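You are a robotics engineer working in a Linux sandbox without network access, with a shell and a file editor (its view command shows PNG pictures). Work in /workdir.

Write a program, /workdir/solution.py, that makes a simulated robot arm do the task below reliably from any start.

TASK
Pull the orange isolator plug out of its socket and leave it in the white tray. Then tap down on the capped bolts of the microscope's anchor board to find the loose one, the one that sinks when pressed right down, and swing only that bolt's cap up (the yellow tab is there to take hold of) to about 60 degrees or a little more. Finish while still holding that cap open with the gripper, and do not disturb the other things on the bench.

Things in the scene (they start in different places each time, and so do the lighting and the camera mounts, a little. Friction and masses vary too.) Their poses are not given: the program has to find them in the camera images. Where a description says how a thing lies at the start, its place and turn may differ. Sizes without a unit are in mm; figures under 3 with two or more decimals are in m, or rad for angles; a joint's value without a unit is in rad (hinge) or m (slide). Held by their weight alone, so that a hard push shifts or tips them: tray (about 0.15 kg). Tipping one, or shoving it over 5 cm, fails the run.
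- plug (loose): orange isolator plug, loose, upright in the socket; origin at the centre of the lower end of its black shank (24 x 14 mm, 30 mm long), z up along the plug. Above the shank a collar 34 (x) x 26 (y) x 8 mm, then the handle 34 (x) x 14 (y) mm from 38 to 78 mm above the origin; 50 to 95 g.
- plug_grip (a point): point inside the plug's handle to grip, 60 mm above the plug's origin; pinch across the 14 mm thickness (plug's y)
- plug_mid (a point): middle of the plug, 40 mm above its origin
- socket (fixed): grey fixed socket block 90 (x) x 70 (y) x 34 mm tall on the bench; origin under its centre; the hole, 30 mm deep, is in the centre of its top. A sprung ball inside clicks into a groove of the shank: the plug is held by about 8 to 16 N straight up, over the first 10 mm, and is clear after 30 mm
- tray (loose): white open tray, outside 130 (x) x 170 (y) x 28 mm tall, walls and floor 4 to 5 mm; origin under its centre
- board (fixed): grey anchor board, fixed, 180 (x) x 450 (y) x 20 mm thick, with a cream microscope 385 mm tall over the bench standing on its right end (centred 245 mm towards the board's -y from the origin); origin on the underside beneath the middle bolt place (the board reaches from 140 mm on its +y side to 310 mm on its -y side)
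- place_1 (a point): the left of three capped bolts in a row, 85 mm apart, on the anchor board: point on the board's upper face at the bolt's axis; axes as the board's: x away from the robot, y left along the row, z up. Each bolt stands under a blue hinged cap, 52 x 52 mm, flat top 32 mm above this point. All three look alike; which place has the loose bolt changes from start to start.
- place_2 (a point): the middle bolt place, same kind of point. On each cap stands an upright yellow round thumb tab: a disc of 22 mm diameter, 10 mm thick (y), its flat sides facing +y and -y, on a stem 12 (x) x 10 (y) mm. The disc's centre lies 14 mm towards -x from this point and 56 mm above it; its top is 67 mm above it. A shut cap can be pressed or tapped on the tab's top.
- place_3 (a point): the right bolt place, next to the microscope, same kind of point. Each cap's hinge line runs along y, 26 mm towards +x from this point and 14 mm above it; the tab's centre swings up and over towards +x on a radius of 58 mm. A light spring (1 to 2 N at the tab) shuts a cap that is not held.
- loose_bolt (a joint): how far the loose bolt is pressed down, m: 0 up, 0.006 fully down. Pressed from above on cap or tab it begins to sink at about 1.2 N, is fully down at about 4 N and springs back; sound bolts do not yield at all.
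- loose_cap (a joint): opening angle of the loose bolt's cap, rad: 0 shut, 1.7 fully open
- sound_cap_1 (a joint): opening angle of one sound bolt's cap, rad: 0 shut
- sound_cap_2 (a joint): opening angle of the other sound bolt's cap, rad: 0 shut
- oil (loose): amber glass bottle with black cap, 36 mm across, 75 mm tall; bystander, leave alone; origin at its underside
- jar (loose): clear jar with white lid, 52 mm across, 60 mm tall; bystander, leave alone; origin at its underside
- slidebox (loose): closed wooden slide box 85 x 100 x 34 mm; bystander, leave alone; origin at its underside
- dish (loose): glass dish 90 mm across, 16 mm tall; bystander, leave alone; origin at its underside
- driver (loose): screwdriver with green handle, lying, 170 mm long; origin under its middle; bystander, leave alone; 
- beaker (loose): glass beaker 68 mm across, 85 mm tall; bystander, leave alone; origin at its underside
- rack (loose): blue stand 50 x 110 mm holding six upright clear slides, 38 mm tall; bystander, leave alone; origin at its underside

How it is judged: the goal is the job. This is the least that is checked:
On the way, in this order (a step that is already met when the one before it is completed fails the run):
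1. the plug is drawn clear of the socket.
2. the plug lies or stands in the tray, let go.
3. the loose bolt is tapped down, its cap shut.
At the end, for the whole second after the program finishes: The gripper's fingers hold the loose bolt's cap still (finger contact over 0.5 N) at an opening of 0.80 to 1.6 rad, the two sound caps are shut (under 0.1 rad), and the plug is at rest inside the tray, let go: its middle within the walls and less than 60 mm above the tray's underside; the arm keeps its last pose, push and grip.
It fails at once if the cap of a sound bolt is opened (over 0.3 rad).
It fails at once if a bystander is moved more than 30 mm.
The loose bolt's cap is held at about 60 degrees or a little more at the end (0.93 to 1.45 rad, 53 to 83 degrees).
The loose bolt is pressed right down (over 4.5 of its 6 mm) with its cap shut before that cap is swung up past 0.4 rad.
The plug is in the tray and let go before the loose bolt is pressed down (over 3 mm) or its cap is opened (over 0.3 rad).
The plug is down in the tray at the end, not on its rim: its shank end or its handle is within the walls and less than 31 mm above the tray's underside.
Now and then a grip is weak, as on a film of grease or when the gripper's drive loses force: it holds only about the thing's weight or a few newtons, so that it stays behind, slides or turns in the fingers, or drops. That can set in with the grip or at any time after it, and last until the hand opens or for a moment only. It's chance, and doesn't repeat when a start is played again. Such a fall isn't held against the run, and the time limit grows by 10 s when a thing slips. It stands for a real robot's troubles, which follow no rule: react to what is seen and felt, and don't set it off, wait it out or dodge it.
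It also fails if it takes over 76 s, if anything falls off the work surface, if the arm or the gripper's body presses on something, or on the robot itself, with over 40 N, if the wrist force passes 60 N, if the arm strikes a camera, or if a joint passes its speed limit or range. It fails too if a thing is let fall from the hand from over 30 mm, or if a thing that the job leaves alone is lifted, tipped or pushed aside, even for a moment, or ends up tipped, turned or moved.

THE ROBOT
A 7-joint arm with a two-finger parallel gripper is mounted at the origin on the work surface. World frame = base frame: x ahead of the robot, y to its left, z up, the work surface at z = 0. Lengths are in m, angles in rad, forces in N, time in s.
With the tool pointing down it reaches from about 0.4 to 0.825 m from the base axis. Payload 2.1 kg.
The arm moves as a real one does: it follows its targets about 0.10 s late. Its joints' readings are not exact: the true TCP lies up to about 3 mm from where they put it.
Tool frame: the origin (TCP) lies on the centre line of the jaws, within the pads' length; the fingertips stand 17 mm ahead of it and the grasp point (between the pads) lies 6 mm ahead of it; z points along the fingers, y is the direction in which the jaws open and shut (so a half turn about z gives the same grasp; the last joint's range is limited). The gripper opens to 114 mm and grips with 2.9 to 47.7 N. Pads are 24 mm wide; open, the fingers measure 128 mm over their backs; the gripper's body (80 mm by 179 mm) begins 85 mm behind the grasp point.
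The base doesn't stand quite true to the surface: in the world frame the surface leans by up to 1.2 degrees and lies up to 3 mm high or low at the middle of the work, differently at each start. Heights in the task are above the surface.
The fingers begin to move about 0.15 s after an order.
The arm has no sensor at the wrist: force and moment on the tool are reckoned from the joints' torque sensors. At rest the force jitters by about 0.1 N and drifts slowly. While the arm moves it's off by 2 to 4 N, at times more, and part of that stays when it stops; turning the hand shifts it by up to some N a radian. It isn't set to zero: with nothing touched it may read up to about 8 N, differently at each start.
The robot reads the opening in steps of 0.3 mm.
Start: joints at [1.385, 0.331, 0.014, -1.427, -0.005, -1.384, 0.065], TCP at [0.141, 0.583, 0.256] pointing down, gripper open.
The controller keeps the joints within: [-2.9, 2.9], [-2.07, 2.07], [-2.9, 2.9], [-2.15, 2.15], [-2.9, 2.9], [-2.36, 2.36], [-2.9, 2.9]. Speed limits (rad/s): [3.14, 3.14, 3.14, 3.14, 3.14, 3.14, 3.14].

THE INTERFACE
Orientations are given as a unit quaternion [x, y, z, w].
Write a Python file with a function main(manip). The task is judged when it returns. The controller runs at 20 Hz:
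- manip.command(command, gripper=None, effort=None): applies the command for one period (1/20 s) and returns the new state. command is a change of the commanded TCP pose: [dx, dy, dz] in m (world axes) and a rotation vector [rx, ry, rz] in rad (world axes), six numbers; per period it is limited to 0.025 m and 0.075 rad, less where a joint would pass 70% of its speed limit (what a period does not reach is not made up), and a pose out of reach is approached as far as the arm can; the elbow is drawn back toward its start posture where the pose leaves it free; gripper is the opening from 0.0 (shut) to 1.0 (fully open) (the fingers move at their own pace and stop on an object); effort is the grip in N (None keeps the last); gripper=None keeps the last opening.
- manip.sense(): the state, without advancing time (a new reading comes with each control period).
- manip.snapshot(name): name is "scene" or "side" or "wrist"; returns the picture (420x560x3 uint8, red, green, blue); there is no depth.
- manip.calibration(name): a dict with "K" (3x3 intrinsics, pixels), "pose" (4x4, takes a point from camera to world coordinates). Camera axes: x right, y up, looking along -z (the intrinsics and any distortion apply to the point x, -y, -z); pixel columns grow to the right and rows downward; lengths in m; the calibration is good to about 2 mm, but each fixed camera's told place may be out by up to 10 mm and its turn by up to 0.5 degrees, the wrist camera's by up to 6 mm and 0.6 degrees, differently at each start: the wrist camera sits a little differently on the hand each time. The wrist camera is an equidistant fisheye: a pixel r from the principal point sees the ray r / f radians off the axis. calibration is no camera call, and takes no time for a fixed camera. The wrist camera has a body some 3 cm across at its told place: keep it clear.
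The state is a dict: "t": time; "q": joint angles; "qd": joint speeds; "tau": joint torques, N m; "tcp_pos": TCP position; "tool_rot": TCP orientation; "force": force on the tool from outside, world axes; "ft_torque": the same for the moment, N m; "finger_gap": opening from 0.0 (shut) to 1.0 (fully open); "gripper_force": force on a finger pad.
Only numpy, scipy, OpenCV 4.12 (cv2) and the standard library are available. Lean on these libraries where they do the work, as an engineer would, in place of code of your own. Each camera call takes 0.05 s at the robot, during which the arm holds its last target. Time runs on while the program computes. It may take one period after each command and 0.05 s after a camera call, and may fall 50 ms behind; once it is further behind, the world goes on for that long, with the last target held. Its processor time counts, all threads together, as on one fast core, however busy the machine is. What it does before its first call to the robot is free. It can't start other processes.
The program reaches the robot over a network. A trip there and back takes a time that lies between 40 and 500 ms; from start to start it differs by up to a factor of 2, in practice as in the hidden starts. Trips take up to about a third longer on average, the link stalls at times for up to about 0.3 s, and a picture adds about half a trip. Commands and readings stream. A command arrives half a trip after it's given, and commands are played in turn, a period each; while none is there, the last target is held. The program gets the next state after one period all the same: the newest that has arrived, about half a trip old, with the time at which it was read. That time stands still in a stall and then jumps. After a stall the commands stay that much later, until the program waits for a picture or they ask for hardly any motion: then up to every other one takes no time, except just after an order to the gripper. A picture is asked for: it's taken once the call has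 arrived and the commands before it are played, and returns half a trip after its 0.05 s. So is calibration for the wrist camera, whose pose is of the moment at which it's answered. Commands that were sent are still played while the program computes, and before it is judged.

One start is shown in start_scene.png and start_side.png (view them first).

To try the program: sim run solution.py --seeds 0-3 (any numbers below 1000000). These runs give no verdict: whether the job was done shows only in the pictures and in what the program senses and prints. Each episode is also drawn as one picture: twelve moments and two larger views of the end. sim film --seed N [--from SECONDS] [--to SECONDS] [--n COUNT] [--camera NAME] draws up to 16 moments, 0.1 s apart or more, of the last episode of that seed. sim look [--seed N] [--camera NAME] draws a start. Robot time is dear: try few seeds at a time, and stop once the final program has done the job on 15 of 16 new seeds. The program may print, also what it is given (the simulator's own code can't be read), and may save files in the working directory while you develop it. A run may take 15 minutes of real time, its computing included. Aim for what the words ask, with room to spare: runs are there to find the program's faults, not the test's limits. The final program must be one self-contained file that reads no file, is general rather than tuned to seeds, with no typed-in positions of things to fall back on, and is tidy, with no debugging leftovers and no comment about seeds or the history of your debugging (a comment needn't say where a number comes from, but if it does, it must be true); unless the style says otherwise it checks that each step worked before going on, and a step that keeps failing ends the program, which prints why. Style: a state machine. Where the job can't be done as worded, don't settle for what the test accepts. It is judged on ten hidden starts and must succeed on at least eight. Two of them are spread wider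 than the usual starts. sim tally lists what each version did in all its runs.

View /workdir/start_scene.png

View /workdir/start_side.png

```bash
cd /workdir; ls -la; sim --help; sim run --help; sim look --help; sim film --help; nproc; python3 -V
```

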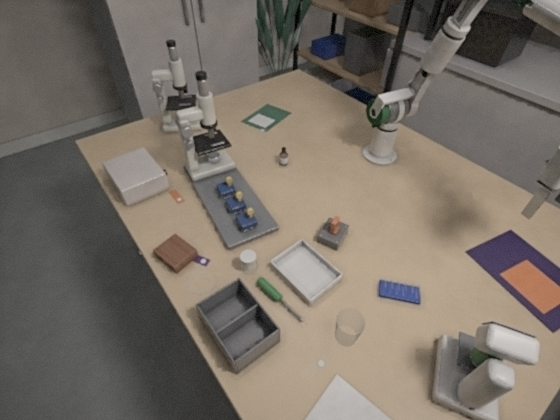

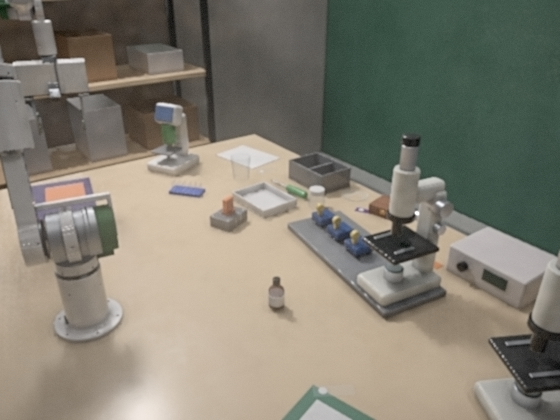

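```text
total 620
drwxr-xr-x  3 agent agent   4096 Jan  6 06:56 .
drwxr-xr-x 23 root  root    4096 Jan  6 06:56 ..
drwxr-xr-x  2 agent agent   4096 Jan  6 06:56 pics
-rw-r--r--  1 agent agent 323306 Jan  1  1970 start_scene.png
-rw-r--r--  1 agent agent 296064 Jan  1  1970 start_side.png
usage: sim [-h] {run,look,film,tally} ...

positional arguments:
  {run,look,film,tally}

options:
  -h, --help            show this help message and exit
usage: sim run [-h] [--seeds SEEDS] [--film] program

positional arguments:
  program

options:
  -h, --help     show this help message and exit
  --seeds SEEDS
  --film
usage: sim look [-h] [--seed SEED] [--camera CAMERA]

options:
  -h, --help       show this help message and exit
  --seed SEED
  --camera CAMERA
usage: sim film [-h] [--seed SEED] [--from START] [--to STOP] [--n N]
                [--camera CAMERA]

options:
  -h, --help       show this help message and exit
  --seed SEED
  --from START
  --to STOP
  --n N
  --camera CAMERA
4
Python 3.13.15
```

```bash
cd /workdir; for s in 0 1 2 3; do sim look --seed $s; done; sim look --seed 0 --camera wrist; ls pics; sim tally; python3 -c "import cv2, scipy, numpy; print(cv2.__version__, scipy.__version__, numpy.__version__)"; python3 -c "import matplotlib"
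```

```text
picture: /workdir/pics/look_1.png
picture: /workdir/pics/look_2.png
picture: /workdir/pics/look_3.png
picture: /workdir/pics/look_4.png
picture: /workdir/pics/look_5.png
look_1.png
look_2.png
look_3.png
look_4.png
look_5.png
no runs yet
4.12.0 1.16.1 2.3.5
Traceback (most recent call last):
  File "<string>", line 1, in <module>
    import matplotlib
ModuleNotFoundError: No module named 'matplotlib'
```

```bash
cd /workdir; python3 -c "
import cv2,numpy as np
I=[cv2.imread(f'pics/look_{i}.png') for i in range(1,6)]
print([i.shape for i in I])
cv2.imwrite('m.png',np.vstack([np.hstack(I[:2]),np.hstack(I[2:4])]))"
```

View /workdir/m.png

View /workdir/pics/look_5.png

```text
[(420, 560, 3), (420, 560, 3), (420, 560, 3), (420, 560, 3), (420, 560, 3)]
```

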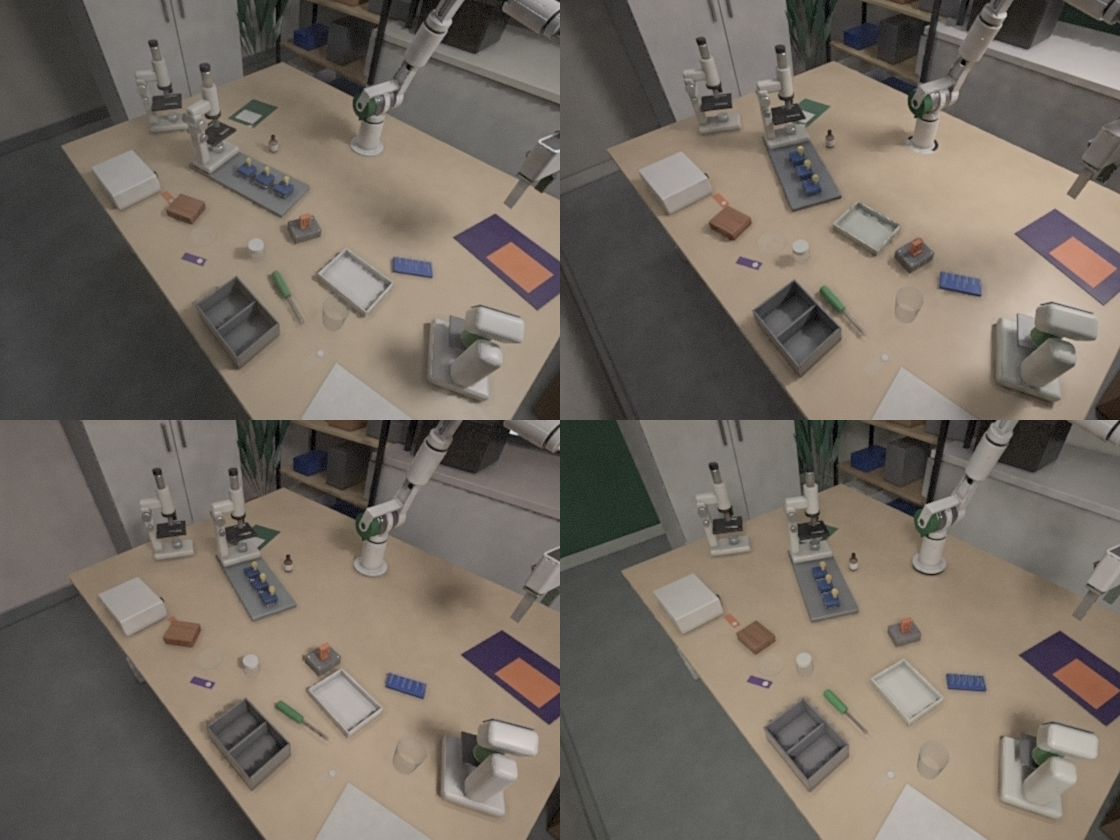

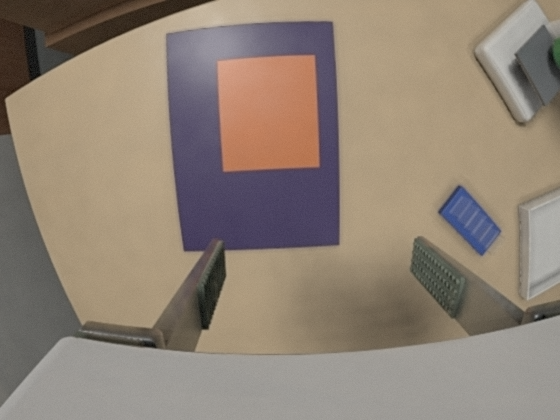

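```bash
cd /workdir; mkdir -p d; cat > probe0.py <<'E'
import numpy as np, cv2, pickle, time
from scipy.spatial.transform import Rotation as R
np.set_printoptions(precision=4,suppress=True,linewidth=150)
def main(m):
    s=m.sense(); print(s)
    out={}
    for n in ['scene','side','wrist']:
        c=m.calibration(n); print(n,c, m.sense()['t']); out[n]=(m.snapshot(n),c); print(m.sense()['t'])
    s=m.sense()
    T=np.eye(4);T[:3,:3]=R.from_quat(s['tool_rot']).as_matrix();T[:3,3]=s['tcp_pos']
    print(T); print(np.linalg.inv(T)@np.array(out['wrist'][1]['pose']))
    pickle.dump(out,open(f'd/p0.pkl','wb'))
E
sim run probe0.py --seeds 0
```

```text
seed 0: ran (2.02 s)
  peaks (forces smoothed over 0.04 s; joint_speed as a share of its limit): {'wrist_N': 0.01, 'joint_speed': 0.0}
  printed:
    {'t': 0.0, 'q': array([ 1.3848,  0.3348,  0.0173, -1.4273, -0.0001, -1.3803,  0.0662]), 'qd': array([-0.001 , -0.0005, -0.001 ,  0.0006,  0.0016,  0.0018,  0.0006]), 'tau': array([  0.9706, -21.2428,  -0.1787,  12.9125,   0.1327,  -0.6279,  -0.0532]), 'tcp_pos': array([0.138 , 0.5853, 0.2527]), 'tool_rot': array([ 0.7854,  0.619 , -0.0021, -0.0018]), 'force': array([ 1.9965,  1.734 , -2.7702]), 'ft_torque': array([ 0.2281, -0.4604, -0.1245]), 'gripper_force': 0.0, 'finger_gap': 1.0000176149374669}
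    scene {'K': array([[333.2368,   0.    , 281.1287],
           [  0.    , 333.2368, 210.0286],
           [  0.    ,   0.    ,   1.    ]]), 'pose': array([[-0.7502, -0.4812,  0.4535,  1.0311],
           [ 0.661 , -0.5651,  0.4936,  0.616 ],
           [ 0.0188,  0.6701,  0.742 ,  0.8676],
           [ 0.    ,  0.    ,  0.    ,  1.    ]])} 0.0
    0.15
    side {'K': array([[486.1581,   0.    , 279.9844],
           [  0.    , 486.1581, 212.9304],
           [  0.    ,   0.    ,   1.    ]]), 'pose': array([[ 0.8044,  0.2663, -0.531 , -0.1543],
           [-0.594 ,  0.3575, -0.7206, -0.901 ],
           [-0.0021,  0.8951,  0.4458,  0.6635],
           [ 0.    ,  0.    ,  0.    ,  1.    ]])} 0.15
    0.3833
    wrist {'K': array([[325.1923,   0.    , 279.1765],
           [  0.    , 325.1923, 207.4703],
           [  0.    ,   0.    ,   1.    ]]), 'pose': array([[ 0.9724,  0.2255,  0.0606,  0.1336],
           [-0.2334,  0.9453,  0.2278,  0.658 ],
           [-0.0059, -0.2357,  0.9718,  0.4146],
           [ 0.    ,  0.    ,  0.    ,  1.    ]])} 0.475
    0.675
    [[ 0.2337  0.9723 -0.0056  0.138 ]
     [ 0.9723 -0.2337  0.0004  0.5853]
     [-0.001  -0.0055 -1.      0.2528]
     [ 0.      0.      0.      1.    ]]
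    [[ 0.0002  0.9721  0.2348  0.0694]
     [ 1.     -0.0003  0.0003 -0.0222]
     [ 0.0004  0.2348 -0.9721 -0.1618]
     [ 0.      0.      0.      1.    ]]
1 run
```

```bash
cd /workdir; cat > t.py <<'E'
import pickle,numpy as np,cv2
np.set_printoptions(precision=3,suppress=True)
o=pickle.load(open('d/p0.pkl','rb'))
c=o['scene'][1];K=c['K'];T=c['pose']
def bp(u,v,z):
    d=T[:3,:3]@[(u-K[0,2])/K[0,0],-(v-K[1,2])/K[1,1],-1];return T[:3,3]+d*(z-T[2,3])/d[2]
for n,u,v,z in [('plug',305,221,.06),('tray',354,281,.02),('t1',286,179,.076),('t2',268,170,.076),('t3',249,161,.076),('rack',412,267,.02),('beaker',335,320,0),('jar',256,246,.06),('oil',273,148,0),('base',368,149,0),('mic2',470,370,0),('slide',170,196,0),('card',520,265,0)]: print(n,bp(u,v,z))
cv2.imwrite('m.png',np.hstack([cv2.resize(o['scene'][0][100:330,160:440,::-1],None,fx=3,fy=3,interpolation=cv2.INTER_CUBIC),cv2.resize(o['side'][0][120:350,180:460,::-1],None,fx=3,fy=3,interpolation=cv2.INTER_CUBIC)]))
E
python3 t.py
```

View /workdir/m.png

```text
plug [0.511 0.163 0.06 ]
tray [0.535 0.396 0.02 ]
t1 [ 0.438 -0.009  0.076]
t2 [ 0.455 -0.086  0.076]
t3 [ 0.477 -0.17   0.076]
rack [0.367 0.479 0.02 ]
beaker [0.655 0.435 0.   ]
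jar [0.69  0.138 0.06 ]
oil [ 0.294 -0.248  0.   ]
base [-0.01   0.016  0.   ]
mic2 [0.498 0.741 0.   ]
slide [ 0.762 -0.273  0.   ]
card [0.088 0.692 0.   ]
```

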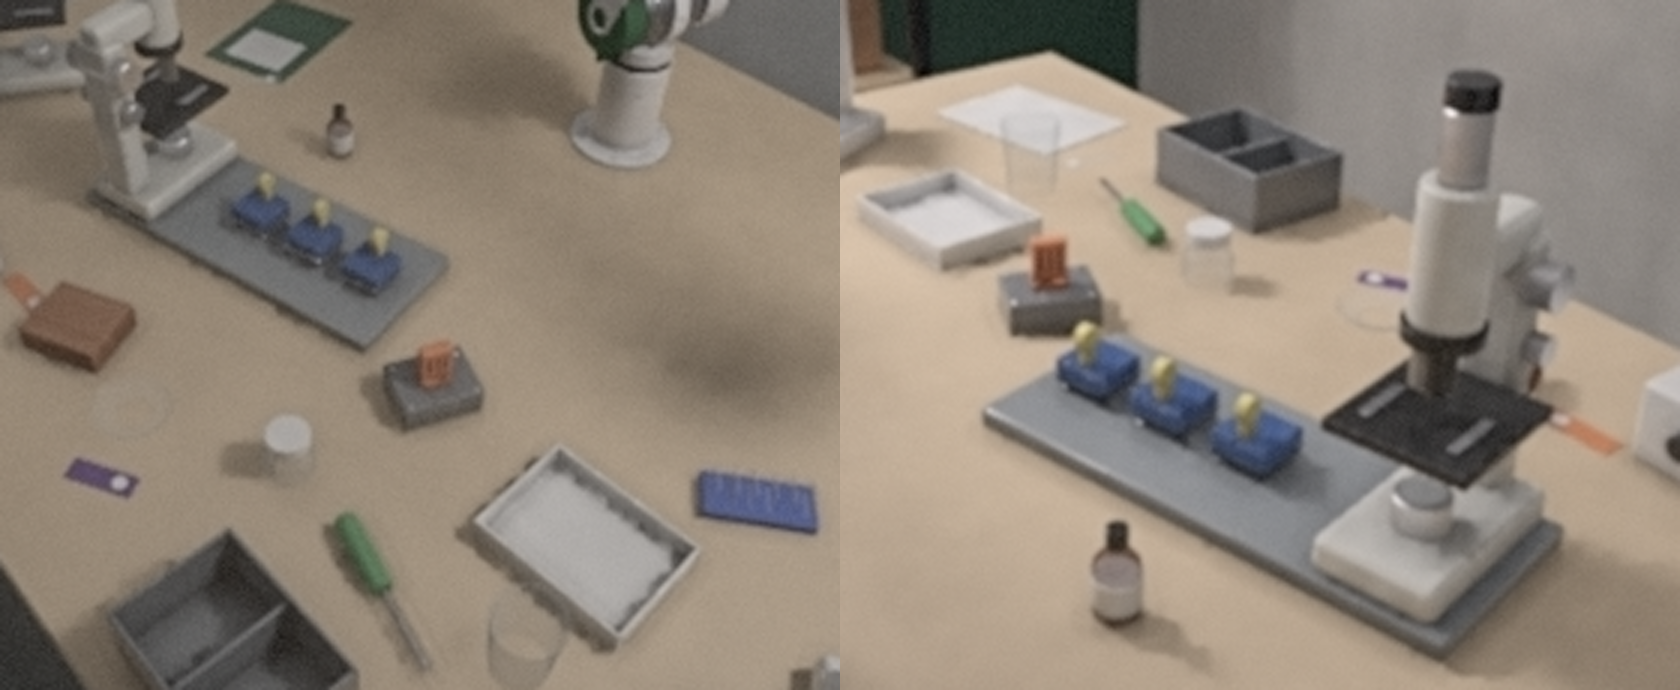

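```bash
cd /workdir; cat > plib.py <<'E'
import numpy as np, cv2, pickle, time
from scipy.spatial.transform import Rotation as R
np.set_printoptions(precision=4,suppress=True,linewidth=150)
def down(yaw): return R.from_euler('z',yaw)*R.from_euler('x',np.pi)
class A:
    def __init__(s,m):
        s.m=m; s.s=m.sense(); s.p=np.array(s.s['tcp_pos']); s.r=R.from_quat(s.s['tool_rot']); s.log=[]; s.pics=[]
    def step(s,dp=np.zeros(3),dr=np.zeros(3),**k):
        s.s=s.m.command(np.r_[dp,dr],**k); s.p=s.p+dp; s.r=R.from_rotvec(dr)*s.r; s.log.append((s.p.copy(),s.s))
    def wait(s,n,**k):
        for i in range(n): s.step(**k)
    def move(s,p,r=None,v=.3,w=1.0):
        dp=np.array(p)-s.p; dr=np.zeros(3) if r is None else (r*s.r.inv()).as_rotvec()
        n=max(4,int(np.ceil(20*1.57*max(np.linalg.norm(dp)/v,np.linalg.norm(dr)/w))))
        u=np.diff((1-np.cos(np.pi*np.arange(n+1)/n))/2)
        for k in u: s.step(dp*k,dr*k)
    def pic(s,tag):
        s.wait(6); im=s.m.snapshot('wrist'); st=s.m.sense(); c=s.m.calibration('wrist'); s.pics.append((tag,im,c,st))
        T=np.eye(4);T[:3,:3]=R.from_quat(st['tool_rot']).as_matrix();T[:3,3]=st['tcp_pos']
        print(tag,round(st['t'],2),'err',(st['tcp_pos']-s.p)*1e3,(R.from_quat(st['tool_rot'])*s.r.inv()).as_rotvec(),'F',st['force'],'q',st['q'],'cam',(np.linalg.inv(T)@c['pose'])[:3,3])
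E
cat plib.py > probe1.py; cat >> probe1.py <<'E'
def main(m):
    a=A(m)
    a.pic('start')
    a.move([.45,.25,.28],down(0)); a.pic('over')
    a.move([.50,.163,.13],down(0)); a.pic('plug')
    a.move([.51,.163,.11],down(1.2)); a.pic('plug2')
    a.wait(20,gripper=.4); a.pic('plug3')
    a.move([.45,-.03,.2],down(.27)); a.pic('caps')
    a.move([.455,-.086,.12],down(.27)); a.pic('caps2')
    a.wait(20,gripper=0); a.pic('caps3')
    a.pics.append(('side',m.snapshot('side'),m.calibration('side'),a.s))
    pickle.dump((a.pics,a.log),open('d/p1.pkl','wb'))
E
sim run probe1.py --seeds 0; python3 -c "
import pickle,cv2,numpy as np
p,l=pickle.load(open('d/p1.pkl','rb'))
I=[x[1][...,::-1] for x in p]
cv2.imwrite('m.png',np.vstack([np.hstack(I[i:i+3]) for i in (0,3,6)]))"
```

View /workdir/m.png

```text
seed 0: ran (15.85 s)
  peaks (forces smoothed over 0.04 s; joint_speed as a share of its limit): {'wrist_N': 1.12, 'joint_speed': 0.3}
  printed:
    start 0.46 err [0.0074 0.0398 0.0431] [ 0.0001 -0.      0.    ] F [ 1.8583  1.1026 -2.6875] q [ 1.3848  0.3348  0.0173 -1.4272 -0.0001 -1.3803  0.0662] cam [ 0.0694 -0.0222 -0.1618]
    over 3.53 err [2.982  0.4001 2.8049] [-0.0056 -0.0016  0.0022] F [ 6.4799 -5.1274 -3.4166] q [ 0.8228  0.2019 -0.2862 -1.5487  0.0518 -1.4007  0.531 ] cam [ 0.0697 -0.0211 -0.1625]
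    plug 5.15 err [ 2.2942 -0.7119  1.7668] [-0.0064  0.0005  0.0029] F [ 7.7466 -7.2    -2.9411] q [ 0.5811  0.324  -0.2378 -1.7514  0.0786 -1.0787  0.315 ] cam [ 0.0696 -0.0217 -0.1617]
    plug2 7.65 err [ 2.6946 -2.2957  3.146 ] [-0.0007 -0.006  -0.0004] F [ 3.9452  2.6238 -3.1851] q [ 0.3793  0.3121 -0.0061 -1.7923 -0.0011 -1.0319 -0.8256] cam [ 0.0694 -0.0222 -0.1615]
    plug3 9.28 err [ 2.7969 -2.0151  2.7938] [-0.0009 -0.0057 -0.0009] F [ 2.6206  2.246  -2.6921] q [ 0.3928  0.3157 -0.0219 -1.7892  0.0046 -1.0319 -0.8295] cam [ 0.0694 -0.0222 -0.1618]
    caps 11.41 err [ 3.815  -0.7388  2.8936] [-0.0048 -0.0052  0.0008] F [ 6.5549 -3.9306 -4.8355] q [ 0.2313  0.0987 -0.2268 -1.8416  0.0186 -1.1987 -0.2718] cam [ 0.0693 -0.0217 -0.1619]
    caps2 12.57 err [ 3.4391 -0.896   3.3099] [-0.0045 -0.0042  0.0022] F [ 8.5769 -3.0771 -2.599 ] q [ 0.1064  0.2076 -0.2369 -1.9179  0.0522 -1.0176 -0.4251] cam [ 0.0694 -0.0222 -0.1616]
    caps3 14.22 err [ 2.7769 -2.0289  2.8082] [-0.005  -0.0026 -0.0009] F [ 7.8567 -3.6549 -2.9467] q [ 0.0755  0.2018 -0.2044 -1.9235  0.0424 -1.0176 -0.416 ] cam [ 0.0694 -0.0222 -0.1618]
seed 0 drawn, picture: /workdir/pics/film_2_0.png
1 run
```

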